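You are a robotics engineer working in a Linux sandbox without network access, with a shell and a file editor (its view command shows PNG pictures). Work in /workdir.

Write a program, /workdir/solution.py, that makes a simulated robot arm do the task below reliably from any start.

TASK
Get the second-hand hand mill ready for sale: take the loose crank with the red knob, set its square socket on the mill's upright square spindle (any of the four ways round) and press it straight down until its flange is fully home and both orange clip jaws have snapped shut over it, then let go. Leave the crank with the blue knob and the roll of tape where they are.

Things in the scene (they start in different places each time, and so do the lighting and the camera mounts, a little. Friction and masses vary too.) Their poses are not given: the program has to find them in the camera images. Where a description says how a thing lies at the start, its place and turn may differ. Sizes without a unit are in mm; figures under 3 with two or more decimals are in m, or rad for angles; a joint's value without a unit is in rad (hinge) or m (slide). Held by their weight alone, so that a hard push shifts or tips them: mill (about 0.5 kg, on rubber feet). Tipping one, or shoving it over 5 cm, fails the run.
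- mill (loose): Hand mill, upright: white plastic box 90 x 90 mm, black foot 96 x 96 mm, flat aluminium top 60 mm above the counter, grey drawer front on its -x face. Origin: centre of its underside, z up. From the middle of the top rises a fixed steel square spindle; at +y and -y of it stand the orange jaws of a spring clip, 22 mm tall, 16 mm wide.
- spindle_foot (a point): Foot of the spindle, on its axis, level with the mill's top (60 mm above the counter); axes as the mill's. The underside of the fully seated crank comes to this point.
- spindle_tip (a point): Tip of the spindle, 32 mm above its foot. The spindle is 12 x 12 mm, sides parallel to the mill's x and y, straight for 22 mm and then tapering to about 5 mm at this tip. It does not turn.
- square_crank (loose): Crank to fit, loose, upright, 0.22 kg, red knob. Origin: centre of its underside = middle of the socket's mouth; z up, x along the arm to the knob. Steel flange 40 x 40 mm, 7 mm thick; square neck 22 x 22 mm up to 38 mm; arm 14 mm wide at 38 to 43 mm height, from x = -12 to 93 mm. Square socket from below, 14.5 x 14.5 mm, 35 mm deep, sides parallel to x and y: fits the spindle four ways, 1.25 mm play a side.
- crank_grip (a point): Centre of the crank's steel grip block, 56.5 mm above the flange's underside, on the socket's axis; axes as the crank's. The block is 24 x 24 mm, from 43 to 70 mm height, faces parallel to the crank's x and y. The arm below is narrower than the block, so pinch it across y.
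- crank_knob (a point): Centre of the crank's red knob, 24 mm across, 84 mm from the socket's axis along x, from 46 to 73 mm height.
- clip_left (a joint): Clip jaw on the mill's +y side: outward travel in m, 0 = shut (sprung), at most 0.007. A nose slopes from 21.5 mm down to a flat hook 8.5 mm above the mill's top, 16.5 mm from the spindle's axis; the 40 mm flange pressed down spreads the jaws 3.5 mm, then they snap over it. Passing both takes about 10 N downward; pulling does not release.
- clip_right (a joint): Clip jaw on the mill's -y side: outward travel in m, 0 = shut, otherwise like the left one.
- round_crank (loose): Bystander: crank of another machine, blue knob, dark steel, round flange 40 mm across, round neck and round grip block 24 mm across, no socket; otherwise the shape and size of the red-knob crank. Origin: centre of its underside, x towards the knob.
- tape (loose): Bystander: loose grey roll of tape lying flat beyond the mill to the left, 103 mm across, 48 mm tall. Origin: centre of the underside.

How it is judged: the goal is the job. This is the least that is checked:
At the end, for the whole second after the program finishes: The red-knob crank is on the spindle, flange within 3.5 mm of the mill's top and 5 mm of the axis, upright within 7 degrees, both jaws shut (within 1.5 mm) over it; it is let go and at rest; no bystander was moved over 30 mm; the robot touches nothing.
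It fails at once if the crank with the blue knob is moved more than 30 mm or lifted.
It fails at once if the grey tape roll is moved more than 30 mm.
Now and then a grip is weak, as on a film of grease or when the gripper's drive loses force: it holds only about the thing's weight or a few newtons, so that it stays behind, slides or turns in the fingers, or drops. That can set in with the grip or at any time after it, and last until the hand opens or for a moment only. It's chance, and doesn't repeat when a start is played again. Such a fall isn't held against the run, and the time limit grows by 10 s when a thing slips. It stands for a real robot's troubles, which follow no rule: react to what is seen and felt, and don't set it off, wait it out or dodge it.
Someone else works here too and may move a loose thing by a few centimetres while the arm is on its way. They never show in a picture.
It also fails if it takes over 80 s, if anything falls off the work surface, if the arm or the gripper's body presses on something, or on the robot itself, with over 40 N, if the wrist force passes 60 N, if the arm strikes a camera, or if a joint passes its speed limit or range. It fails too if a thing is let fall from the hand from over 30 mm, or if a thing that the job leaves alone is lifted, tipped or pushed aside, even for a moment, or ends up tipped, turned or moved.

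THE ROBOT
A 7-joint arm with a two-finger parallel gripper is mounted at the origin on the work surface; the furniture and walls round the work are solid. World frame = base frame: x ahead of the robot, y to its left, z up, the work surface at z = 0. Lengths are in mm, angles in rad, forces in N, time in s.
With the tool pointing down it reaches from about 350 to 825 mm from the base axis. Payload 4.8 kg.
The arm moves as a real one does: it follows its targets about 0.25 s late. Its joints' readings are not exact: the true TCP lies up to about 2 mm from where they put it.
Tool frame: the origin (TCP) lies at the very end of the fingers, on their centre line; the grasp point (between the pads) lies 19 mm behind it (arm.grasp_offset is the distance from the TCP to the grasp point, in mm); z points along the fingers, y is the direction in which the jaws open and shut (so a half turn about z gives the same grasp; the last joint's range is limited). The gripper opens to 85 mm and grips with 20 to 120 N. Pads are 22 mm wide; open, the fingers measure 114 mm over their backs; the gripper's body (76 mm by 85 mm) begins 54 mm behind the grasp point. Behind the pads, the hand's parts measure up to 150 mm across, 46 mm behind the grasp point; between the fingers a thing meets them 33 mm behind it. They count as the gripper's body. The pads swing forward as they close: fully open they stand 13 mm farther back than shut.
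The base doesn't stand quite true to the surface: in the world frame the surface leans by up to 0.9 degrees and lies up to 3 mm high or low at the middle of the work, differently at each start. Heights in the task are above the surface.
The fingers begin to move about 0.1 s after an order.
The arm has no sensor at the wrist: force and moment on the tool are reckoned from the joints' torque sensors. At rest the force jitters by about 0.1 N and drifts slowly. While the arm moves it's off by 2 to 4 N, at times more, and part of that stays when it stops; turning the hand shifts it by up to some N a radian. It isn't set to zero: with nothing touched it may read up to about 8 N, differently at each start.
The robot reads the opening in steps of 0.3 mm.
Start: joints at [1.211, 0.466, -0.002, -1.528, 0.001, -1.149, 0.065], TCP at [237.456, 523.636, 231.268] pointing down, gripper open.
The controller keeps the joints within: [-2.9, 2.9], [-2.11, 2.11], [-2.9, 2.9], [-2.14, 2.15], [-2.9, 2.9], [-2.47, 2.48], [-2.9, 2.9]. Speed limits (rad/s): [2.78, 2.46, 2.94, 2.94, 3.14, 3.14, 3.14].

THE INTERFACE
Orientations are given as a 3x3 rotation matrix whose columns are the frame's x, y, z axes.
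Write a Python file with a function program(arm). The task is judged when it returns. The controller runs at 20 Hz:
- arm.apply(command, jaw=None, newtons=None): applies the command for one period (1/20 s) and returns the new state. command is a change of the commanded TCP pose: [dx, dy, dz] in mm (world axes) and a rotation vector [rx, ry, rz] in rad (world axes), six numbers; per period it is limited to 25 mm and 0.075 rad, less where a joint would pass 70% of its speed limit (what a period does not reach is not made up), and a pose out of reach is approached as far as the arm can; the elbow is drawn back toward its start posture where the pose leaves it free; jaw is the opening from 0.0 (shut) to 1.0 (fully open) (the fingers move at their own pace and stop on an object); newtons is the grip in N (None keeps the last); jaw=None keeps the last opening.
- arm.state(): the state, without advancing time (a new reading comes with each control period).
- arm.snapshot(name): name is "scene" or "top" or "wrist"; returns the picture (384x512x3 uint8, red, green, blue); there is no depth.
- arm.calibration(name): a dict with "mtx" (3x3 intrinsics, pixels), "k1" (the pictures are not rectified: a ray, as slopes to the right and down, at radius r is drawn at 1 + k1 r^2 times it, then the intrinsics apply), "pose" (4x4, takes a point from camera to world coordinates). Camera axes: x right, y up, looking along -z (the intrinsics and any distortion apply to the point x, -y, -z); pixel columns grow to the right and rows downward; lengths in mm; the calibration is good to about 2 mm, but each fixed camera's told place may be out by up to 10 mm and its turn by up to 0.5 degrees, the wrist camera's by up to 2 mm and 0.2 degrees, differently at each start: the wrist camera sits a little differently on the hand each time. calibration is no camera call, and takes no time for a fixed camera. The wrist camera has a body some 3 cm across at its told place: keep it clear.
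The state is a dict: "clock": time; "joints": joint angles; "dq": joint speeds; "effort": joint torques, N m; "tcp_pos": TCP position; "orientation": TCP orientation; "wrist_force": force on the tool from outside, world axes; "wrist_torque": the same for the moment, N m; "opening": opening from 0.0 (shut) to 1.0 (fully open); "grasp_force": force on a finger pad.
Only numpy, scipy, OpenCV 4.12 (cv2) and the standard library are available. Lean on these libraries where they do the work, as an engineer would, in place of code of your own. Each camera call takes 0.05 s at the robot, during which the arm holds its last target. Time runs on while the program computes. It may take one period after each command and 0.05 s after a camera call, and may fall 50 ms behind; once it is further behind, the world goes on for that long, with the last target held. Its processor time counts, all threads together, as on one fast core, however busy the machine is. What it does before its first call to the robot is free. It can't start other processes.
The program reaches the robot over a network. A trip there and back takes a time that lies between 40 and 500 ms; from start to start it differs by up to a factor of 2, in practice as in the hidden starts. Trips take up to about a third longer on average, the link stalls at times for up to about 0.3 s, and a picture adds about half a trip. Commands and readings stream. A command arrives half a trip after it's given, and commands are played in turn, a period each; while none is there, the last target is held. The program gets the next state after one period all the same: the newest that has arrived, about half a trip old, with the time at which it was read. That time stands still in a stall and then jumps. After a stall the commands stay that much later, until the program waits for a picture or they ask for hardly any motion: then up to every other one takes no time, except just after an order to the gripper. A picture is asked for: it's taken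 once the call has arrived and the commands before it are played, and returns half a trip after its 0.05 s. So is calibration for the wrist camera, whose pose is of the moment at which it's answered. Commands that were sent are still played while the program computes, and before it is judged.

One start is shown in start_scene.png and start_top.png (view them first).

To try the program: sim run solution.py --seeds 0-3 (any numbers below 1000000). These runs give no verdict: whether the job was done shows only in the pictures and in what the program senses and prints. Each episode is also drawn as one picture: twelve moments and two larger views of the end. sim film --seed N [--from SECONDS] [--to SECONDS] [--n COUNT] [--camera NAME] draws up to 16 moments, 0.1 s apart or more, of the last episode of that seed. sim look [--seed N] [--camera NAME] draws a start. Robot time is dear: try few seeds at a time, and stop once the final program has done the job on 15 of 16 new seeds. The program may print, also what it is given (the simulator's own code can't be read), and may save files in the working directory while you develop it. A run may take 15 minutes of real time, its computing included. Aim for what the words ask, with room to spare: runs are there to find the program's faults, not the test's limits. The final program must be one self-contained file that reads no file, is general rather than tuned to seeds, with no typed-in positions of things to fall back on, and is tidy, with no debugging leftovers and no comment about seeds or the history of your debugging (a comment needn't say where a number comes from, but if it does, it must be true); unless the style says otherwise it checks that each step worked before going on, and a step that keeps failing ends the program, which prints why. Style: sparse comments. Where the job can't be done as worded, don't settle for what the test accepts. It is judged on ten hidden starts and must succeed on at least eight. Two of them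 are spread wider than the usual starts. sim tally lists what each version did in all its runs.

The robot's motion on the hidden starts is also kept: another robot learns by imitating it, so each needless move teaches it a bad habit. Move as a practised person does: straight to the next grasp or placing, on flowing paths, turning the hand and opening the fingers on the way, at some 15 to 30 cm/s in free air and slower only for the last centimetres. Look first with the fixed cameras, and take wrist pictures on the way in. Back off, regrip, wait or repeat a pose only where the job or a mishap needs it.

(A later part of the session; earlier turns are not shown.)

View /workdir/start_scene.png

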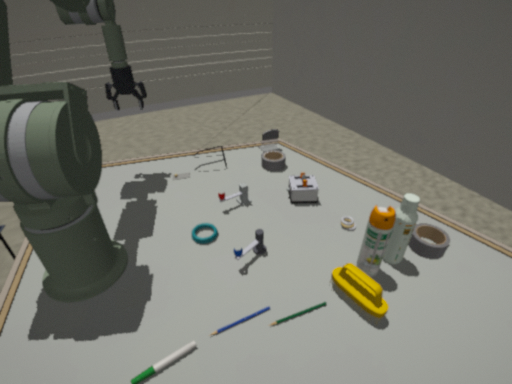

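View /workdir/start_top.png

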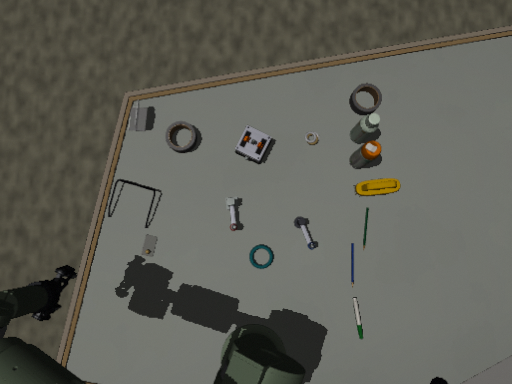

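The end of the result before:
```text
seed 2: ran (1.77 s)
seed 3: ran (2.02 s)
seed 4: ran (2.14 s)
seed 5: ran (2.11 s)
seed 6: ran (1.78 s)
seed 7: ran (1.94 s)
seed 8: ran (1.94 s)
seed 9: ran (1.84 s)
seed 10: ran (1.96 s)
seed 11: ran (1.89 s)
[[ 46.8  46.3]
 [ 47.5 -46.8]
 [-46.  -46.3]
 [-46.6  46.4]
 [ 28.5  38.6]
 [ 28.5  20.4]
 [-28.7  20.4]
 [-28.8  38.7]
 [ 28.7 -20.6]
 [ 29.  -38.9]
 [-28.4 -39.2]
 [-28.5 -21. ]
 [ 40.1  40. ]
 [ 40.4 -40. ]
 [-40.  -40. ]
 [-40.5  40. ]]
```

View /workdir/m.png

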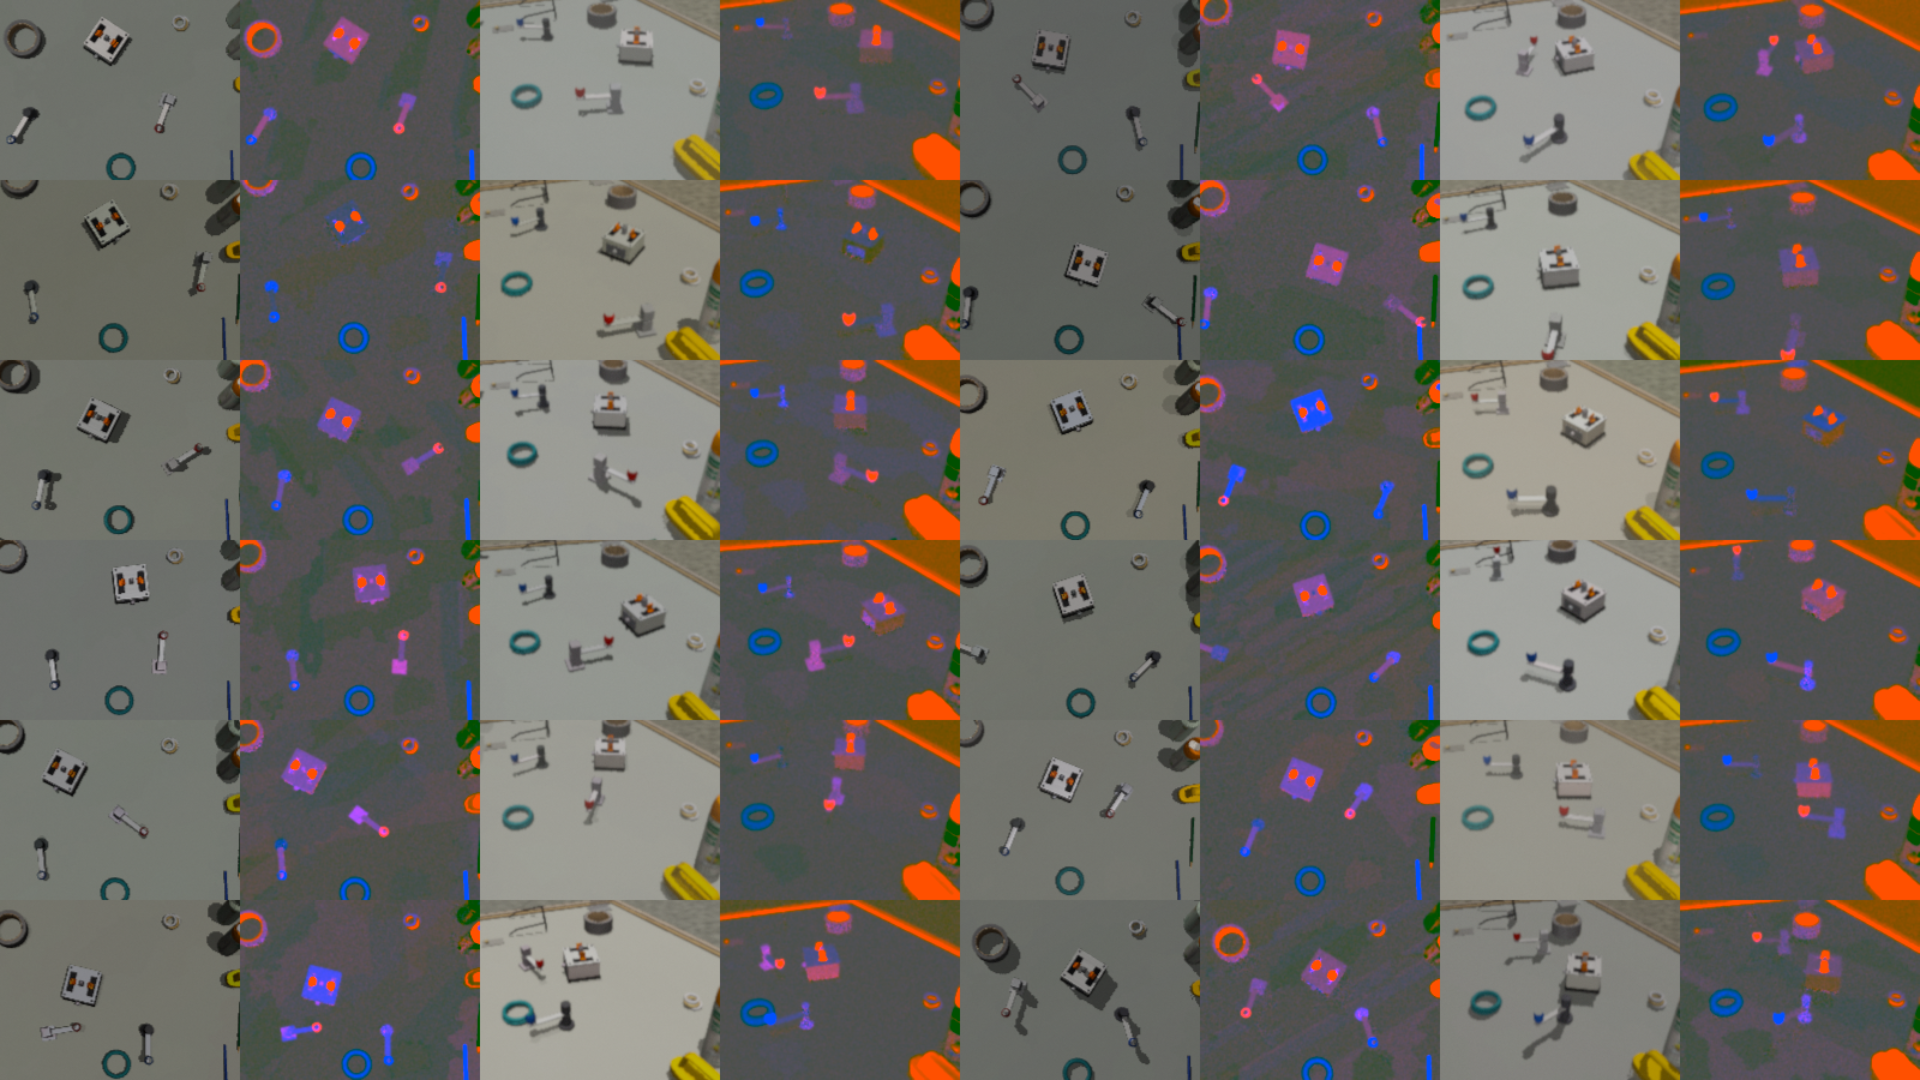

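```bash
cd /workdir; cat > vis.py <<'E'
"""Fit the red-knob crank on the hand mill's spindle and press it home. Units: mm, rad, N, s."""
import itertools

import cv2
import numpy as np
from scipy.interpolate import BSpline
from scipy.optimize import least_squares
from scipy.spatial import ConvexHull
from scipy.spatial.transform import Rotation

UP = np.array([0.0, 0.0, 1.0])
MILL_TOP = 60.0
SPINDLE = 32.0


class Failure(Exception):
    pass


# ---------------------------------------------------------------- geometry

def pose(position=(0, 0, 0), turn=(0, 0, 0)):
    T = np.eye(4)
    T[:3, :3] = cv2.Rodrigues(np.array(turn, float))[0]
    T[:3, 3] = position
    return T


def shifted(T, offset):
    return pose(offset) @ T


def place(T, points):
    return np.asarray(points, float) @ T[:3, :3].T + T[:3, 3]


def heading(T):
    return np.arctan2(T[1, 0], T[0, 0])


def wrap(angle):
    return (angle + np.pi) % (2 * np.pi) - np.pi


def grid(*axes):
    return np.array(list(itertools.product(*axes)), float)


def box_edges(box):
    corners = np.unique(grid(*zip(*box)), axis=0)
    return [(a, b) for a, b in itertools.combinations(corners, 2) if np.count_nonzero(a - b) == 1]


def hidden_by(boxes, T, eye, points):
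    """Which world points lie behind the boxes at pose T, seen from the eye."""
    back = np.linalg.inv(T)
    eye = place(back, eye)
    rays = (place(back, points) - eye + 1e-9).T
    a = (boxes[:, 0] + 0.15 - eye)[..., None] / rays
    b = (boxes[:, 1] - 0.15 - eye)[..., None] / rays
    enter, leave = np.minimum(a, b).max(1), np.maximum(a, b).min(1)
    return ((enter < leave) & (enter < 1) & (leave > 0)).any(0)


class Model:
    """Sampled edges, the solids that can hide them, and one coloured mark."""

    def __init__(self, outlines, solids, spacing, mark, mark_size, hues):
        points, tangents = [], []
        for a, b in (edge for box in outlines for edge in box_edges(box)):
            length = np.linalg.norm(b - a)
            count = int(length / spacing)
            points += [a + (b - a) * (i + 1) / (count + 1) for i in range(count)]
            tangents += [(b - a) / length] * count
        self.points, self.tangents = np.array(points), np.array(tangents)
        self.solids = np.array(solids, float)
        self.mark, self.mark_size, self.hues = np.array(mark, float), mark_size, hues


CRANK_PARTS = [((-20, -20, 0), (20, 20, 7)), ((-11, -11, 7), (11, 11, 38)),
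               ((-12, -7, 38), (93, 7, 43)), ((-12, -12, 43), (12, 12, 70))]
CRANK = Model(CRANK_PARTS, CRANK_PARTS + [((72, -12, 44), (96, 12, 70))],
              spacing=3.5, mark=(84, 0, 59), mark_size=20, hues=(-12, 5))

# The mill's frame here has its origin at the spindle's foot.
MILL_PLATE = ((-46.3, -46.3, 0), (46.3, 46.3, 0))
MILL_SLOTS = [((-28.5, 20.5, 0), (28.5, 38.7, 0)), ((-28.5, -38.7, 0), (28.5, -20.5, 0))]
MILL_FITTINGS = [((-6, -6, 0), (6, 6, SPINDLE)), ((-9, 16, -1), (9, 33, 23)), ((-9, -33, -1), (9, -16, 23))]
MILL = Model([MILL_PLATE] + MILL_SLOTS, MILL_FITTINGS,
             spacing=3.5, mark=(0, 24, 14), mark_size=18, hues=(6, 20))


def hand_solids(gap):
    tip = -13 * (gap / 85) ** 2
    inner = gap / 2
    finger = np.array([((-12, inner - 0.7, -40), (12, inner + 9, tip + 1)),
                       ((-15, inner + 6, -60), (15, inner + 18, tip - 14)),
                       ((-20, 0, -120), (20, 75, -46))])
    return np.concatenate([finger, np.sort(finger * [1, -1, 1], axis=1)])


# ---------------------------------------------------------------- vision

class View:
    """One picture with its camera."""

    def __init__(self, image, lens, camera, blur):
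        self.lens, self.camera, self.eye = lens, camera, camera[:3, 3]
        self.screens = []
        self.hsv = cv2.cvtColor(image, cv2.COLOR_RGB2HSV)
        self.smooth = cv2.GaussianBlur(image.astype(np.float32), (0, 0), blur)
        gx = cv2.Scharr(self.smooth, -1, 1, 0, scale=1 / 32)
        gy = cv2.Scharr(self.smooth, -1, 0, 1, scale=1 / 32)
        xx, yy, xy = (cv2.transform(p, np.ones((1, 3))) for p in (gx * gx, gy * gy, gx * gy))
        # Edge direction as a doubled angle, so that it doesn't matter which side is lighter.
        self.grain = np.dstack([xx - yy, 2 * xy]) / (xx + yy + 1.5 / blur ** 4)[..., None]
        self.grain[[0, -1]] = self.grain[:, [0, -1]] = 0

    def project(self, points):
        p = (points - self.eye) @ self.camera[:3, :3] * [1, -1, -1]
        slope = np.clip(p[..., :2] / np.maximum(p[..., 2:], 1), -1.3, 1.3)
        slope *= 1 + self.lens["k1"] * (slope[..., :1] ** 2 + slope[..., 1:] ** 2)
        return slope * np.diag(self.lens["mtx"])[:2] + self.lens["mtx"][:2, 2]

    def rays(self, pixels):
        slope = cv2.undistortPoints(np.array(pixels, float).reshape(-1, 1, 2), self.lens["mtx"],
                                    np.array([self.lens["k1"], 0, 0, 0]))[:, 0]
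        return np.c_[slope, np.ones(len(slope))] * [1, -1, -1] @ self.camera[:3, :3].T

    def on_level(self, pixels, height):
        rays = self.rays(pixels)
        return self.eye + rays * (height - self.eye[2]) / rays[:, 2:]

    def colour(self, model):
        low, high = model.hues
        hue = (self.hsv[..., 0].astype(np.int16) - low) % 180
        return ((hue <= high - low) & (self.hsv[..., 1] > 75) & (self.hsv[..., 2] > 40)).astype(np.uint8)

    def marks(self, model):
        """Centres of the blobs with the colour and roughly the size of the model's mark."""
        mask = cv2.morphologyEx(self.colour(model), cv2.MORPH_CLOSE, np.ones((3, 3), np.uint8))
        _, _, stats, _ = cv2.connectedComponentsWithStats(mask)
        found = []
        for x, y, w, h, area in sorted(stats[1:][stats[1:, 4] >= 4], key=lambda s: -s[4]):
            centre = np.array([x + (w - 1) / 2, y + (h - 1) / 2])
            spot = self.on_level(centre, MILL_TOP)[0]
            size = model.mark_size * self.lens["mtx"][0, 0] / max((self.eye - spot) @ self.camera[:3, 2], 1)
            if area > 0.1 * size ** 2 and max(w, h) < 2.5 * size and 250 < np.hypot(*spot[:2]) < 900:
                found.append(centre)
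        return found

    def edges(self, model, T):
        """The model's visible edge points, with their pixels and normals in the picture."""
        world = place(T, model.points)
        pixels = self.project(world)
        along = self.project(world + model.tangents @ T[:3, :3].T) - pixels
        length = np.linalg.norm(along, axis=1)
        seen = (length > 0.3 * length.max()) & ((pixels > 4) & (pixels < np.subtract(self.hsv.shape[1::-1], 5))).all(1)
        for boxes, at in [(model.solids, T)] + self.screens:
            seen[seen] = ~hidden_by(boxes, at, self.eye, world[seen])
        return model.points[seen], pixels[seen], along[seen, ::-1] * [1, -1] / length[seen, None]

    def match(self, model, T, offsets):
        """Best agreement of edge directions over shifts of pose T, and that shifted pose."""
        points, pixels, normals = self.edges(model, T)
        if len(points) < 25:
            return 0.0, T
        centre = place(T, points.mean(0))
        shifts = self.project(centre + offsets) - self.project(centre)
        grain = cv2.remap(self.grain, pixels.astype(np.float32) + shifts[:, None].astype(np.float32),
                          None, cv2.INTER_LINEAR)
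        nx, ny = normals.T.astype(np.float32)
        scores = grain.reshape(len(offsets), -1) @ np.c_[nx * nx - ny * ny, 2 * nx * ny].ravel()
        return scores.max() / (len(points) + 20), shifted(T, offsets[scores.argmax()])

    def nearest_edges(self, pixels, normals, reach):
        """Distance along each normal to the likeliest edge; NaN where there is none."""
        steps = np.arange(-reach - 1.5, reach + 1.6, 0.5)
        line = pixels[:, None] + steps[:, None] * normals[:, None]
        side = normals[:, None, ::-1] * [1, -1]
        profile = np.mean([cv2.remap(self.smooth, (line + k * side).astype(np.float32), None, cv2.INTER_LINEAR,
                                     borderMode=cv2.BORDER_REPLICATE) for k in (-2, 0, 2)], axis=0)
        slope = np.linalg.norm(profile[:, 2:] - profile[:, :-2], axis=2)
        a, b, c, steps = slope[:, :-2], slope[:, 1:-1], slope[:, 2:], steps[2:-2]
        merit = ((b > a) & (b >= c) & (b > 1.1)) * b / (b + 2) * np.exp(-(steps / reach) ** 2)
        best = np.arange(len(pixels)), merit.argmax(1)
        fine = 0.25 * (a - c)[best] / np.minimum((a - 2 * b + c)[best], -1e-6)
        return np.where(merit[best] > 0, steps[best[1]] + fine, np.nan)

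    def refine(self, model, T, freedom):
        """Fit the edges, within the given spreads about T. Returns the share that fits, and the pose."""
        freedom, q, fit = np.array(freedom), np.zeros(6), T
        for reach in (5, 3, 2):
            points, pixels, normals = self.edges(model, fit)
            if len(points) < 25:
                return 0.0, T
            gaps = self.nearest_edges(pixels, normals, reach)
            ok = np.isfinite(gaps)
            targets = (pixels + gaps[:, None] * normals)[ok]

            def residuals(x):
                at = T @ pose(*np.split(x * freedom, 2))
                miss = ((self.project(place(at, points[ok])) - targets) * normals[ok]).sum(1)
                return np.r_[miss / (1 + (3 * miss / reach) ** 2) ** 0.4, x]

            q = least_squares(residuals, q, method="lm", xtol=1e-2, ftol=1e-2).x
            fit = T @ pose(*np.split(q * freedom, 2))
        return np.count_nonzero(abs(residuals(q)[:-6]) < 0.6) / (len(points) + 5), fit


def anchored(view, model, rests, step):
    """Every turn of every resting pose that puts the model's mark on a blob of its colour."""
    turns = [pose(turn=UP * a) for a in np.arange(0, 2 * np.pi, step)]
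    for blob, rest in itertools.product(view.marks(model)[:4], rests):
        mark = place(rest, model.mark)
        spot = view.on_level(blob, mark[2])[0]
        for turn in turns:
            yield shifted(turn @ shifted(rest, -mark), spot)


def level_offsets(span, step):
    steps = np.arange(-span, span + 0.1, step)
    return grid(steps, steps, [0])


def best_fit(view, model, guesses, offsets, freedom, keep=2):
    ranked = sorted((view.match(model, T, offsets) for T in guesses), key=lambda m: -m[0])
    fits = [view.refine(model, T, freedom) for _, T in ranked[:keep]]
    return max(fits, key=lambda f: f[0], default=(0.0, None))
E
cat > t1.py <<'E'
from vis import *
import pickle,glob,time
cv2.setNumThreads(1)
np.set_printoptions(precision=2,suppress=True)
def draw(im,v,items,w,size=320):
    c=v.project(place(items[0][1],items[0][0].points.mean(0)));k=size/w
    M=np.array([[k,0,size/2-k*c[0]],[0,k,size/2-k*c[1]]]);o=cv2.warpAffine(im,M,(size,size),flags=cv2.INTER_CUBIC)
    for m,T in items:
        for p in v.edges(m,T)[1]: cv2.circle(o,tuple(np.round((M@[*p,1])*16).astype(int)),12,(0,255,0),-1,cv2.LINE_AA,4)
    return o
def sheet(I,n):
    I=I+[I[0]*0]*(-len(I)%n);cv2.imwrite('m.png',np.vstack([np.hstack(I[i:i+n]) for i in range(0,len(I),n)])[...,::-1])
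if __name__=='__main__':
  I=[]
  for f in sorted(glob.glob('d/s_*')):
    o=pickle.load(open(f,'rb'));im,c=o['top'];t=time.process_time();v=View(im,c,c['pose'],.6)
    for m,r in((CRANK,pose()),(MILL,pose(UP*60))):
        R=sorted((v.match(m,T,level_offsets(6,2)) for T in anchored(v,m,[r],.087)),key=lambda m:-m[0])
        s,T=R[0];alt=[x[0] for x in R if np.linalg.norm(x[1][:3,3]-T[:3,3])>25][:1]
        print(f,len(v.marks(m)),round(s,2),np.array(alt),T[:3,3],round(heading(T),2),round(time.process_time()-t,3))
        I.append(draw(im,v,[(m,T)],55,240))
  for i,(im,c,s) in enumerate(pickle.load(open('d/w0.pkl','rb'))):
    t=time.process_time();v=View(im,c,c['pose'],.9);H=np.eye(4);H[:3,:3]=s['orientation'];H[:3,3]=s['tcp_pos'];v.screens=[(hand_solids(85),H)]
    m,r=((CRANK,pose()),(MILL,pose(UP*60)))[i>3]
    q,T=best_fit(v,m,anchored(v,m,[r],.087),level_offsets(10,2),[5,5,3,.01,.01,.1])
    print(i,q,v.match(m,T,np.zeros((1,3)))[0],T[:3,3],Rotation.from_matrix(T[:3,:3]).as_euler('xyz',degrees=True),time.process_time()-t);I.append(draw(im,v,[(m,T)],200,240))
  sheet(I,6)
E
OMP_NUM_THREADS=1 python3 t1.py
```

View /workdir/m.png

```text
d/s_00.pkl 1 0.48 [0.19] [ 522.69 -149.32    0.  ] 2.78 0.047
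d/s_00.pkl 6 0.79 [0.24] [688.36  20.69  60.  ] 2.52 0.158
d/s_01.pkl 1 0.42 [0.17] [ 534.83 -257.4     0.  ] 2.96 0.044
d/s_01.pkl 8 0.74 [0.22] [638.54   3.52  60.  ] 0.52 0.156
d/s_02.pkl 1 0.52 [0.16] [ 482.94 -169.      0.  ] -1.06 0.042
d/s_02.pkl 7 0.74 [0.22] [619.29  28.83  60.  ] 2.61 0.156
d/s_03.pkl 1 0.63 [0.15] [ 420.94 -143.27    0.  ] -0.11 0.041
d/s_03.pkl 8 0.74 [0.21] [655.89 -66.    60.  ] 0.09 0.154
d/s_04.pkl 1 0.47 [0.18] [541.69 -34.54   0.  ] -2.37 0.042
d/s_04.pkl 6 0.72 [0.38] [657.71 113.05  60.  ] 2.61 0.156
d/s_05.pkl 1 0.42 [0.16] [425.1  175.98   0.  ] -1.5 0.041
d/s_05.pkl 8 0.69 [0.2] [550.18  72.96  60.  ] 2.87 0.153
d/s_06.pkl 1 0.5 [0.17] [488.42  74.23   0.  ] 0.78 0.042
d/s_06.pkl 8 0.62 [0.21] [637.6  43.4  60. ] 2.96 0.155
d/s_07.pkl 1 0.62 [0.27] [ 429.76 -248.73    0.  ] -2.19 0.042
d/s_07.pkl 8 0.74 [0.22] [537.87 -73.23  60.  ] 2.78 0.154
d/s_08.pkl 1 0.43 [0.13] [484.53 190.67   0.  ] 2.7 0.043
d/s_08.pkl 9 0.74 [0.24] [648.25 -22.81  60.  ] 0.35 0.156
d/s_09.pkl 1 0.49 [0.25] [477.46 274.29   0.  ] 1.22 0.042
d/s_09.pkl 8 0.74 [0.38] [640.71   7.14  60.  ] 0.35 0.155
d/s_10.pkl 1 0.36 [0.23] [ 580.87 -183.18    0.  ] 2.44 0.044
d/s_10.pkl 7 0.79 [0.23] [614.73   0.11  60.  ] 2.7 0.161
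d/s_11.pkl 1 0.42 [0.14] [555.77 150.17   0.  ] 2.87 0.042
d/s_11.pkl 7 0.74 [0.3] [592.08 -34.45  60.  ] -0.54 0.156
0 0.7823529411764706 0.6132255 [ 508.49 -148.45   -1.51] [ -0.64  -0.37 158.75] 0.0758316859999999
1 0.7515923566878981 0.64786595 [ 511.69 -149.07   -0.96] [ -0.41  -0.03 158.97] 0.06214063900000033
2 0.7762237762237763 0.5869371 [ 512.54 -148.97    0.92] [ -0.51  -0.07 159.3 ] 0.06074409700000016
3 0.7456647398843931 0.6008097 [ 516.82 -152.94   -4.64] [ -0.52  -0.13 159.3 ] 0.06830577100000035
4 0.9491525423728814 0.8204799 [675.82  22.69  57.79] [  0.09  -0.01 -32.73] 0.1425028949999998
5 0.9542857142857143 0.8605199 [677.47  22.87  61.63] [  0.2    0.25 -32.72] 0.1191057390000001
```

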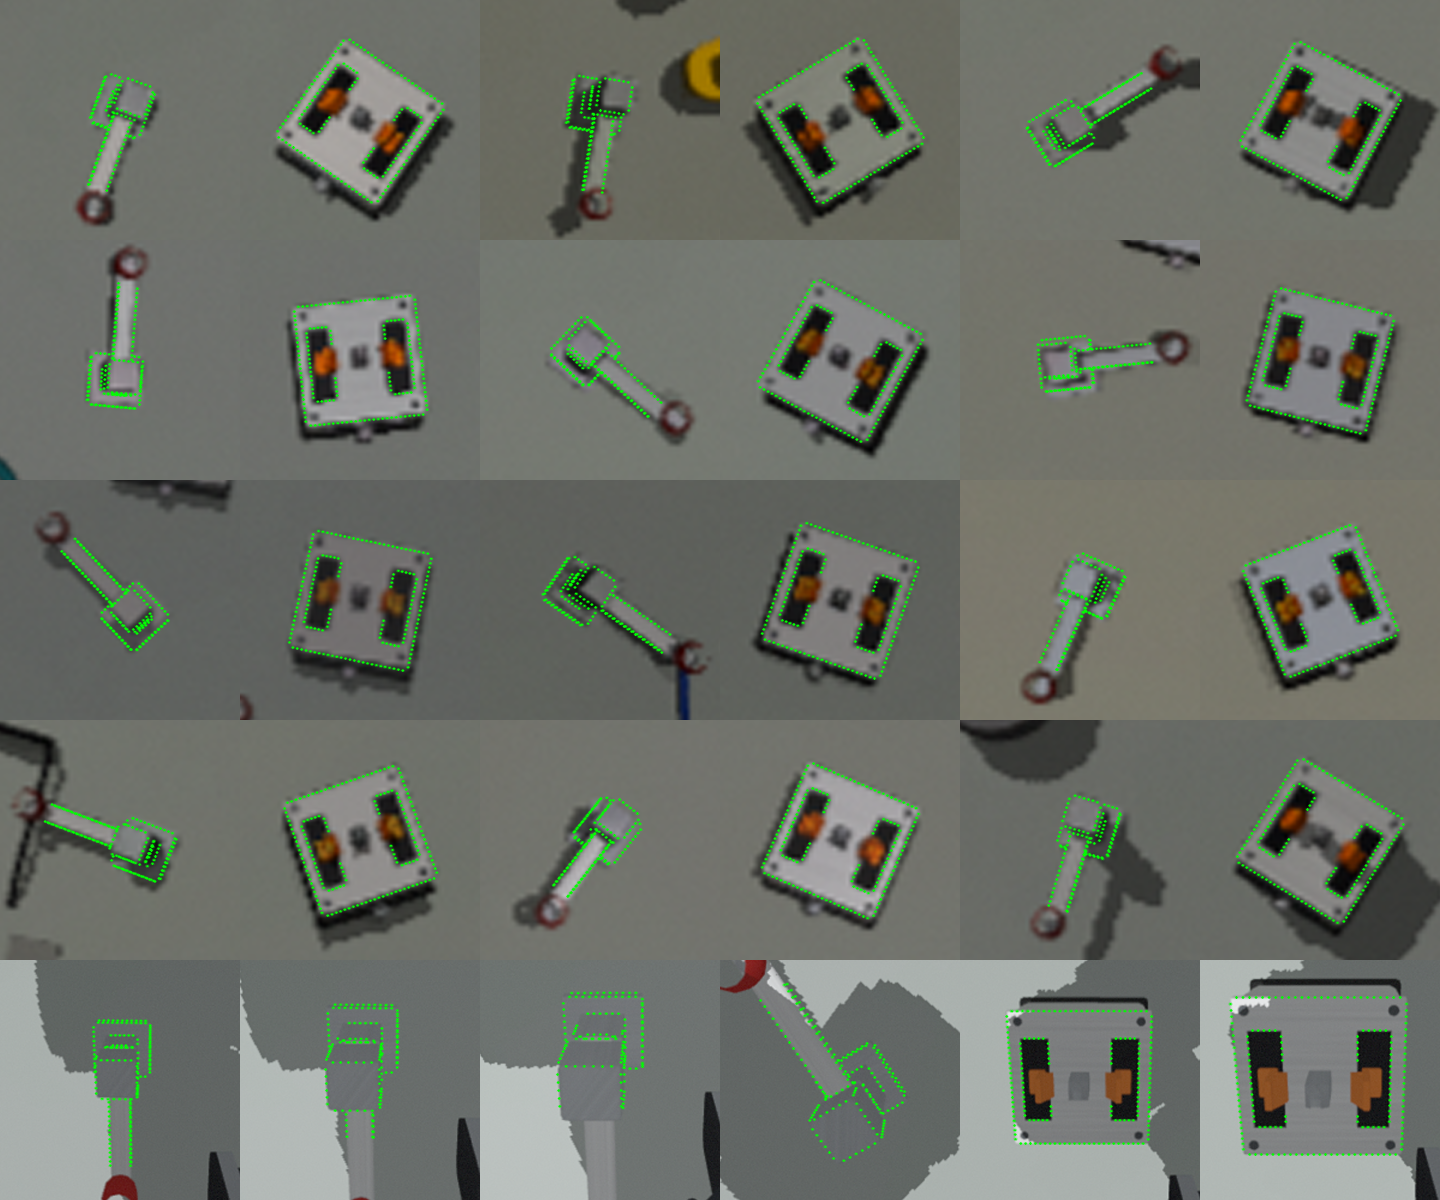

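```bash
cd /workdir; python3 - <<'E'
s=open('vis.py').read()
s=s.replace("((-20, 0, -120), (20, 75, -46))])","((-20, inner, -70), (20, inner + 40, tip - 40))])")
open('vis.py','w').write(s)
E
cat > mot.py <<'E'


# ---------------------------------------------------------------- motion

class Robot:
    def __init__(self, arm):
        self.arm = arm
        self.state = arm.state()
        self.target = self.tcp
        self.speed = 0.0
        self.forces = [self.state["wrist_force"]]
        self.lenses = {name: arm.calibration(name) for name in ("top", "scene", "wrist")}
        self.mount = np.linalg.inv(self.tcp) @ self.lenses["wrist"]["pose"]

    @property
    def tcp(self):
        T = pose(self.state["tcp_pos"])
        T[:3, :3] = self.state["orientation"]
        return T

    @property
    def gap(self):
        return self.state["opening"] * FULL_GAP

    @property
    def force(self):
        return np.mean(self.forces[-2:], axis=0)

    def step(self, T=None, gap=None):
        T = self.target if T is None else T
        command = np.r_[T[:3, 3] - self.target[:3, 3], turn_between(self.target, T)]
        old, self.target = self.state, T
        self.state = self.arm.apply(command, None if gap is None else gap / FULL_GAP, GRIP_FORCE)
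        elapsed = self.state["clock"] - old["clock"]
        if elapsed > 0:
            self.speed = np.linalg.norm(self.state["tcp_pos"] - old["tcp_pos"]) / elapsed
            self.forces.append(self.state["wrist_force"])

    def move(self, goal, via=(), speed=280.0, end_speed=0.0, gap=None, turn_from=0.0, watch=None):
        """Sweep to the goal on a curve shaped by the via points, turning on the way."""
        start = self.target
        knots = np.array([start[:3, 3], *via, goal[:3, 3]])
        order = min(2, len(knots) - 1)
        curve = BSpline(np.r_[[0] * order, np.linspace(0, 1, len(knots) - order + 1), [1] * order], knots, order)
        path = curve(np.linspace(0, 1, 200))
        ds = np.linalg.norm(np.diff(path, axis=0), axis=1) + 1e-6
        s = np.r_[0, np.cumsum(ds)]
        turn = turn_between(start, goal)
        share = np.clip((s / s[-1] - turn_from) / (0.95 - turn_from), 0, 1)
        share = share ** 2 * (3 - 2 * share)
        middle = s[1:] - ds / 2
        v = np.sqrt(np.minimum(2 * ACCEL * middle, end_speed ** 2 + 2 * ACCEL * (s[-1] - middle)))
        dt = np.maximum(ds / np.minimum(v, speed), np.diff(share) * np.linalg.norm(turn) / TURN_SPEED)
        t = np.r_[0, np.cumsum(dt)]
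        for now in np.linspace(0, t[-1], int(t[-1] / PERIOD) + 2)[1:]:
            T = pose(turn=turn * np.interp(now, t, share)) @ start
            T[:3, 3] = [np.interp(now, t, axis) for axis in path.T]
            self.step(T, gap)
            gap = None
            if watch:
                watch()

    def settle(self, speed, watch=None):
        for _ in range(30):
            if self.speed < speed and np.linalg.norm((self.tcp - self.target)[:3, 3]) < 6:
                return
            self.step()
            if watch:
                watch()

    def set_gap(self, gap):
        """Order the fingers and wait until they have arrived or stopped on something."""
        self.step(gap=gap)
        for _ in range(40):
            self.step()
            if abs(self.gap - gap) < 4 or (gap == 0 and self.state["grasp_force"] > GRIP_FORCE / 2):
                return

    def fixed_view(self, name):
        return View(self.arm.snapshot(name), self.lenses[name], self.lenses[name]["pose"], blur=0.6)

    def wrist_view(self):
        image = self.arm.snapshot("wrist")
        self.state = self.arm.state()
        view = View(image, self.lenses["wrist"], self.tcp @ self.mount, blur=0.9)
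        view.screens.append((hand_solids(self.gap), self.tcp))
        return view

    def handiest(self, goals):
        """The goal that needs the least turning and keeps the last joint in range."""
        def cost(T):
            turn = wrap(heading(T) - heading(self.target))
            swing = np.arctan2(T[1, 3], T[0, 3]) - np.arctan2(self.target[1, 3], self.target[0, 3])
            joint = abs(self.state["joints"][6] + swing - turn)
            return abs(turn) + 0.5 * joint + 10 * max(joint - 2.3, 0)
        return min(goals, key=cost)


def turn_between(A, B):
    return Rotation.from_matrix(B[:3, :3] @ A[:3, :3].T).as_rotvec()
FULL_GAP=85.;GRIP_FORCE=80.;ACCEL=600.;TURN_SPEED=1.3;PERIOD=.05
E
cat > job0.py <<'E'
def program(arm):
    np.set_printoptions(precision=2,suppress=True)
    r=Robot(arm);v=r.fixed_view('top')
    crank,mill=[max((v.match(m,T,level_offsets(6,2)) for T in anchored(v,m,[x],.087)),key=lambda m:m[0])[1] for m,x in((CRANK,pose()),(MILL,pose(UP*60)))]
    G=[pose(UP*40,(np.pi,0,0)),pose(UP*40,(0,np.pi,0))]
    def show(n,q,T):print(round(r.state['clock'],2),n,round(q,2),T[:3,3],Rotation.from_matrix(T[:3,:3]).as_euler('xyz',degrees=True))
    g=shifted(r.handiest([crank@x for x in G]),UP*65)
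    r.move(g,[g[:3,3]+UP*70],gap=60);r.settle(40)
    v=r.wrist_view();q,c=best_fit(v,CRANK,anchored(v,CRANK,[pose()],.087),level_offsets(10,2),[5,5,3,.005,.005,.1]);show('crank',q,c)
    mill=shifted(mill,c[:3,3]-crank[:3,3])
    g=r.handiest([c@x for x in G]);held=np.linalg.inv(g)@c
    r.move(g,[g[:3,3]+UP*40],speed=150);r.settle(60);r.set_gap(0)
    def look():
        nonlocal held,mill
        v=r.wrist_view();c=r.tcp@held
        q,c=best_fit(v,CRANK,[c],grid(range(-8,9),[-2,0,2],[-4,0,4])@c[:3,:3].T,[5,2,3,.005,.03,.01]);held=np.linalg.inv(r.tcp)@c;show('held',q,held)
        v.screens.append((CRANK.solids,c))
        q,mill=best_fit(v,MILL,[mill@pose(turn=UP*a) for a in(-.06,0,.06)],level_offsets(40,2),[5,5,5,.01,.01,.1]);show('mill',q,mill);show('  rel',0,np.linalg.inv(mill)@c)
    seat=lambda:r.handiest([mill@pose(turn=UP*k*np.pi/2)@np.linalg.inv(held) for k in range(4)])
    h=shifted(seat(),UP*50);p=r.target[:3,3]
    r.move(h,[[*p[:2],h[2,3]+15],h[:3,3]+UP*15],turn_from=.15);r.settle(15);look();look();look()
    s=seat();r.move(shifted(s,UP*36));r.settle(5);look();look()
    s=seat();r.move(shifted(s,UP*20),speed=30,end_speed=20);f0=r.force
    for i in range(60):
        r.step(shifted(r.target,-UP*(1 if r.target[2,3]>s[2,3] else .3)))
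        if (r.force-f0)[2]>22:break
    look();r.move(s);r.set_gap(60);look();r.move(shifted(s,UP*60));r.settle(10);held=np.linalg.inv(r.tcp)@s@held;look()
E
cat > log.py <<'E'

_inner=program
def program(arm):
    import pickle,time
    L={'s':[],'im':[],'cal':{}}
    class W:
        def state(s):return arm.state()
        def calibration(s,n):
            L['cal'][n]=arm.calibration(n);L['s0']=arm.state();return L['cal'][n]
        def snapshot(s,n):
            im=arm.snapshot(n);L['im'].append((n,im,arm.state()));return im
        def apply(s,c,jaw=None,newtons=None):
            st=arm.apply(c,jaw,newtons);L['s'].append((np.array(c),jaw,st));return st
    try:_inner(W())
    finally:
        fn='d/r%d.pkl'%(time.time_ns()//1000%10**7);print(fn);pickle.dump(L,open(fn,'wb'))
E
cat > show.py <<'E'
import pickle,sys,numpy as np,cv2,glob,os
np.set_printoptions(precision=1,suppress=True,linewidth=200)
f=sys.argv[1] if sys.argv[1]!='-' else max(glob.glob('d/r*.pkl'),key=os.path.getmtime)
L=pickle.load(open(f,'rb'));a,b,k=map(float,sys.argv[2:5]);p=L['s0']['tcp_pos'].copy()
for i,(c,j,s) in enumerate(L['s']):
    p+=c[:3]
    if a<=s['clock']<=b and(i%k==0 or j is not None):print('%.2f'%s['clock'],p,s['tcp_pos']-p,'F',s['wrist_force'],'gap %.1f %.0f'%(s['opening']*85,s['grasp_force']),'' if j is None else j)
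I=[cv2.putText(x[1].copy(),'%.1f'%x[2]['clock'],(5,20),0,.6,(255,255,0)) for x in L['im']][:16];n=4 if len(I)>9 else 3;I+=[I[0]*0]*(-len(I)%n)
cv2.imwrite('m.png',np.vstack([np.hstack(I[i:i+n]) for i in range(0,len(I),n)])[...,::-1])
E
cat vis.py mot.py job0.py log.py > dev.py; sim run dev.py --seeds 0; python3 show.py - 3 30 2
```

View /workdir/m.png

```text
seed 0: stopped at 13.80 s: the force at the wrist passed 60 N (13.8 s, 0.27 s of it while the program computed)
  peaks (forces smoothed over 0.04 s; joint_speed as a share of its limit): {'wrist_N': 60.61, 'joint_speed': 0.25}
  printed:
    4.53 crank 0.76 [ 513.03 -149.53   -2.25] [ -0.22   0.05 159.07]
    8.93 held 0.71 [-1.5   0.4  38.43] [-179.98    0.48  179.6 ]
    8.93 mill 0.94 [677.58  21.88  59.77] [  0.06  -0.18 147.11]
    8.93   rel 0 [-0.86 -0.51 50.08] [-0.05 -0.2  -2.12]
    9.21 held 0.77 [-1.37  0.45 37.89] [-180.      0.66  179.45]
    9.21 mill 0.94 [676.25  22.81  60.08] [  0.11  -0.29 147.26]
    9.21   rel 0 [-2.39  0.19 50.09] [-0.09 -0.32 -2.16]
    9.45 held 0.7 [-1.46  0.33 38.16] [-179.99    0.56  179.4 ]
    9.45 mill 0.95 [677.05  22.99  60.41] [  0.1   -0.36 147.26]
    9.45   rel 0 [-0.71  1.28 50.23] [-0.06 -0.17 -2.1 ]
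    10.92 held 0.72 [-1.59  0.35 38.46] [-179.97    0.53  179.5 ]
    10.92 mill 0.94 [676.79  22.87  59.79] [  0.22  -0.52 147.25]
    10.92   rel 0 [ 0.81 -0.12 35.16] [-0.01  0.16 -0.05]
    11.19 held 0.7 [-1.91  0.18 39.53] [-179.92    0.25  179.58]
    11.19 mill 0.94 [677.06  22.84  60.34] [  0.25  -0.62 147.3 ]
    11.19   rel 0 [ 1.49 -0.05 33.18] [ 0.04  0.51 -0.22]
    d/r8348131.pkl
seed 0 drawn, picture: /workdir/pics/film_14_0.png
1 run
3.05 [482.2 -53.8 155.7] [-52.6 109.8  22.4] F [ 7.4  0.  -6.1] gap 59.9 0 
3.15 [492.7 -78.7 148.8] [-52.5 109.8  25. ] F [ 5.5 -0.4 -6.1] gap 59.9 0 
3.25 [ 503.2 -103.3  140.6] [-52.5 108.1  28.8] F [ 5.9 -0.5 -4.6] gap 59.9 0 
3.34 [ 512.1 -124.4  131.4] [-52.1 104.4  33.9] F [ 5.  -1.2 -5.2] gap 59.9 0 
3.45 [ 518.4 -139.2  121.9] [-47.1  92.2  37.3] F [ 4.9 -0.8 -4. ] gap 59.9 0 
3.53 [ 521.8 -147.3  112.7] [-41.8  79.9  41.2] F [ 5.3 -0.2 -5.7] gap 59.9 0 
3.64 [ 522.7 -149.3  106.3] [-31.6  55.7  39.5] F [ 5.9 -2.1 -5.9] gap 59.9 0 
3.75 [ 522.7 -149.3  105. ] [-22.   33.   31.1] F [ 5.4 -1.4 -6.3] gap 59.9 0 
3.84 [ 522.7 -149.3  105. ] [-15.8  18.5  22.2] F [ 5.1 -2.7 -4.8] gap 59.9 0 
3.95 [ 522.7 -149.3  105. ] [-11.3   7.9  11.9] F [ 4.8 -2.1 -4.9] gap 59.9 0 
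4.05 [ 522.7 -149.3  105. ] [-7.9  3.1  5.5] F [ 5.  -1.3 -5.4] gap 59.9 0 
4.15 [ 522.7 -149.3  105. ] [-4.1  2.2  2.7] F [ 5.3 -1.2 -4.8] gap 59.9 0 
4.65 [ 522.4 -149.3  104. ] [3.6 0.1 2.6] F [ 4.7 -2.3 -5.9] gap 59.9 0 
4.76 [ 520.4 -149.4   98. ] [ 6.1 -0.2  9.6] F [ 5.2 -2.3 -6.1] gap 59.9 0 
4.86 [ 517.5 -149.5   86.4] [ 7.7  0.2 20.8] F [ 5.4 -2.7 -5.9] gap 59.9 0 
4.96 [ 515.  -149.6   71.9] [ 9.   0.4 34. ] F [ 5.5 -2.1 -5.8] gap 59.9 0 
5.05 [ 513.6 -149.6   57.3] [10.   0.5 46.5] F [ 5.9 -2.5 -4.5] gap 59.9 0 
5.16 [ 513.  -149.7   45.2] [ 9.7  0.5 53.7] F [ 4.9 -3.  -3.8] gap 59.9 0 
5.26 [ 513.  -149.7   38.8] [ 7.7  0.1 51. ] F [ 6.2 -3.2 -3.3] gap 59.9 0 
5.34 [ 512.9 -149.7   37.7] [ 5.2 -0.3 40.7] F [ 5.5 -1.7 -4.2] gap 59.9 0 
5.46 [ 512.9 -149.7   37.7] [ 1.2 -0.6 22.3] F [ 5.8 -2.9 -4.7] gap 59.9 0 
5.56 [ 512.9 -149.7   37.7] [-1.5 -0.3  9.2] F [ 5.8 -2.4 -5.1] gap 59.9 0 
5.66 [ 512.9 -149.7   37.7] [-2.3  0.3  1.9] F [ 5.9 -2.8 -5.3] gap 59.9 0 
5.70 [ 512.9 -149.7   37.7] [-2.1  0.5  0.7] F [ 5.6 -3.1 -5.6] gap 59.9 0 0.0
5.74 [ 512.9 -149.7   37.7] [-1.6  0.8  0.2] F [ 6.5 -3.  -4.3] gap 59.9 0 
5.85 [ 512.9 -149.7   37.7] [-1.   1.6 -1. ] F [ 5.8 -2.1 -5.1] gap 59.9 0 
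5.93 [ 512.9 -149.7   37.7] [-0.8  1.1 -1. ] F [ 5.9 -2.4 -5.3] gap 59.9 0 
6.05 [ 512.9 -149.7   37.7] [-0.2  0.9 -0.1] F [ 5.5 -2.2 -5.5] gap 44.5 0 
6.16 [ 512.9 -149.7   37.7] [0.4 0.6 0.9] F [ 5.8 -1.6 -6.4] gap 28.2 0 
6.24 [ 513.  -149.7   39.6] [ 0.5  0.5 -0.6] F [ 5.8 -2.  -8.7] gap 22.9 78 
6.35 [ 513.1 -149.5   47. ] [ 0.4  0.4 -8.1] F [ 4.8 -0.   8.3] gap 22.9 81 
6.45 [ 513.7 -148.9   60.2] [ -0.2  -0.3 -21.2] F [ 4.3 -0.5  4.5] gap 22.9 80 
6.54 [ 515.7 -146.9   79. ] [ -2.2  -2.3 -40. ] F [ 6.5 -1.7 -7.5] gap 22.9 78 
6.66 [ 520.7 -141.7  102.7] [ -6.5  -8.  -61.8] F [ 7.  -1.4 -8.9] gap 22.9 78 
6.76 [ 530.5 -131.7  126.3] [-18.9 -17.3 -79.5] F [ 5.2 -1.8 -9.6] gap 22.9 78 
6.86 [ 544.7 -117.   144.6] [-36.8 -31.1 -86.7] F [  5.1  -1.5 -10. ] gap 22.9 78 
6.96 [562.1 -99.2 156.1] [-52.9 -47.3 -80.5] F [ 4.2 -3.7 -9.6] gap 22.9 78 
7.04 [580.9 -79.9 161.6] [-66.1 -62.6 -67.5] F [ 4.8 -3.4 -8.4] gap 22.9 78 
7.16 [600.1 -60.2 162.7] [-72.8 -72.5 -41.8] F [ 5.5 -3.7 -7.5] gap 22.9 78 
7.25 [619.3 -40.5 162.4] [-79.5 -81.8 -23.4] F [ 5.1 -4.9 -9.2] gap 22.9 78 
7.36 [638.5 -20.8 161.4] [-80.7 -84.9  -6.8] F [ 4.5 -3.5 -7.7] gap 22.9 78 
7.46 [655.   -3.8 159.5] [-78.5 -83.7   4.7] F [ 5.2 -3.9 -7.4] gap 22.9 78 
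7.56 [667.4   8.9 156.8] [-72.3 -77.5  11.3] F [ 5.1 -3.5 -6.6] gap 22.9 78 
7.65 [675.5  17.2 153.1] [-63.5 -68.2  15.2] F [ 5.5 -4.6 -7.2] gap 22.9 78 
7.74 [678.6  20.4 148.8] [-49.9 -54.   18. ] F [ 5.4 -3.3 -7.4] gap 22.9 78 
7.86 [678.7  20.5 147.7] [-30.9 -34.4  16.1] F [ 6.3 -4.3 -6.7] gap 22.9 78 
7.96 [678.7  20.5 147.7] [-18.1 -21.1  12.8] F [ 4.3 -4.6 -7.3] gap 22.9 78 
8.05 [678.7  20.5 147.7] [ -9.8 -12.5   9.4] F [ 6.3 -3.  -7.3] gap 22.9 78 
8.15 [678.7  20.5 147.7] [-4.6 -6.5  5.5] F [ 5.5 -3.7 -7. ] gap 22.9 78 
8.25 [678.7  20.5 147.7] [-2.5 -3.4  2.7] F [ 4.5 -5.1 -6.5] gap 22.9 78 
8.35 [678.7  20.5 147.7] [-1.4 -1.3  1.9] F [ 4.5 -5.3 -6.2] gap 22.9 78 
8.45 [678.7  20.5 147.7] [-0.7  0.8  1.8] F [ 4.8 -4.5 -6.4] gap 22.9 78 
8.55 [678.7  20.5 147.7] [-0.2  2.7  1.5] F [ 5.  -4.1 -7.1] gap 22.9 78 
9.54 [678.7  20.6 146.9] [-0.1  0.3  1.9] F [ 5.7 -3.9 -7.6] gap 22.9 78 
9.64 [678.5  21.5 141.2] [-0.1 -0.7  7.6] F [ 5.8 -4.1 -7.4] gap 22.9 78 
9.74 [678.4  22.4 135.4] [ 0.3 -1.6 13.3] F [ 5.3 -4.1 -7.3] gap 22.9 78 
9.85 [678.4  22.6 134.6] [ 0.8 -1.7 13.8] F [ 5.8 -4.3 -6.5] gap 22.9 78 
9.95 [678.4  22.6 134.6] [ 1.5 -1.3 12.1] F [ 5.5 -4.9 -5.7] gap 22.9 78 
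10.03 [678.4  22.6 134.6] [ 1.4 -0.6  9.8] F [ 4.5 -4.4 -7.3] gap 22.9 78 
10.15 [678.4  22.6 134.6] [0.8 0.3 6.7] F [ 6.4 -3.  -5.9] gap 22.9 78 
10.25 [678.4  22.6 134.6] [0.8 0.4 4.6] F [ 6.  -3.8 -6.3] gap 22.9 78 
10.35 [678.4  22.6 134.6] [0.6 0.3 2.6] F [ 5.9 -4.2 -6.3] gap 22.9 78 
10.44 [678.4  22.6 134.6] [0.3 0.3 1.2] F [ 5.9 -3.3 -6.4] gap 22.9 78 
10.54 [678.4  22.6 134.6] [0.1 0.3 0.5] F [ 5.9 -3.1 -6.6] gap 22.9 78 
11.26 [678.4  22.5 133.8] [-0.4  0.4 -0.5] F [ 5.4 -3.6 -6.8] gap 22.9 78 
11.35 [678.5  22.4 131. ] [-0.3  0.5  3.1] F [ 4.9 -3.  -7.6] gap 22.9 78 
11.45 [678.7  22.3 128.2] [-0.2  0.7  6.8] F [ 5.1 -3.2 -7.9] gap 22.9 78 
11.54 [678.8  22.2 125.4] [-0.1  0.8 10. ] F [ 5.2 -3.1 -8.1] gap 22.9 78 
11.66 [678.9  22.  122.6] [ 0.7  1.  12.6] F [ 5.  -3.2 -7.4] gap 22.9 78 
11.76 [679.   21.9 119.9] [ 0.6  1.1 14.6] F [ 5.  -3.4 -7.4] gap 22.9 78 
11.84 [679.   21.9 117.9] [ 0.9  0.9 15.8] F [ 5.6 -3.7 -7.3] gap 22.9 78 
11.95 [679.   21.9 115.9] [ 0.8  0.7 14.2] F [ 7.  -3.3 -7.1] gap 22.9 78 
12.05 [679.   21.9 113.9] [ 0.4  0.5 11.4] F [ 5.5 -3.8 -7.5] gap 22.9 78 
12.16 [679.   21.9 111.9] [0.5 0.4 9. ] F [ 6.2 -3.2 -6.8] gap 22.9 78 
12.25 [679.   21.9 109.9] [0.2 0.3 8.3] F [ 5.4 -2.8 -6.8] gap 22.9 78 
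12.35 [679.   21.9 107.9] [-0.1  0.2  8.6] F [ 4.1 -3.7 -4.9] gap 22.9 79 
12.45 [679.   21.9 105.9] [0.2 0.2 9.5] F [ 4.2 -3.5 -3.9] gap 22.9 79 
12.56 [679.   21.9 103.9] [0.7 0.4 9.9] F [ 5.  -3.5 -2.5] gap 22.9 79 
12.66 [679.   21.9 101.9] [0.7 0.4 9.8] F [ 5.9 -3.6 -1.2] gap 22.9 79 
12.75 [679.   21.9  99.9] [0.6 0.3 9.7] F [ 5.6 -3.4 -4.4] gap 22.9 78 
12.86 [679.   21.9  99.3] [0.1 0.5 7.4] F [ 6.2 -3.9 -5.3] gap 22.9 79 
12.96 [679.   21.9  98.7] [-0.   0.5  5.8] F [ 6.1 -4.5 -5.1] gap 22.9 79 
13.06 [679.   21.9  98.1] [0.1 0.5 4.6] F [ 6.5 -4.3 -5.2] gap 22.9 79 
13.16 [679.   21.9  97.5] [0.  0.5 3.6] F [ 6.3 -3.7 -6.4] gap 22.9 79 
13.26 [679.   21.9  96.9] [0.4 0.4 3.9] F [ 2.5 -3.  14.2] gap 22.9 82 
13.35 [679.   21.9  96.3] [0.9 0.2 4.5] F [ 0.3 -4.4 14.3] gap 22.9 82 
13.46 [679.   21.9  95.7] [ 1.2 -0.1  5. ] F [-1.7 -3.2 23.9] gap 22.9 83
```

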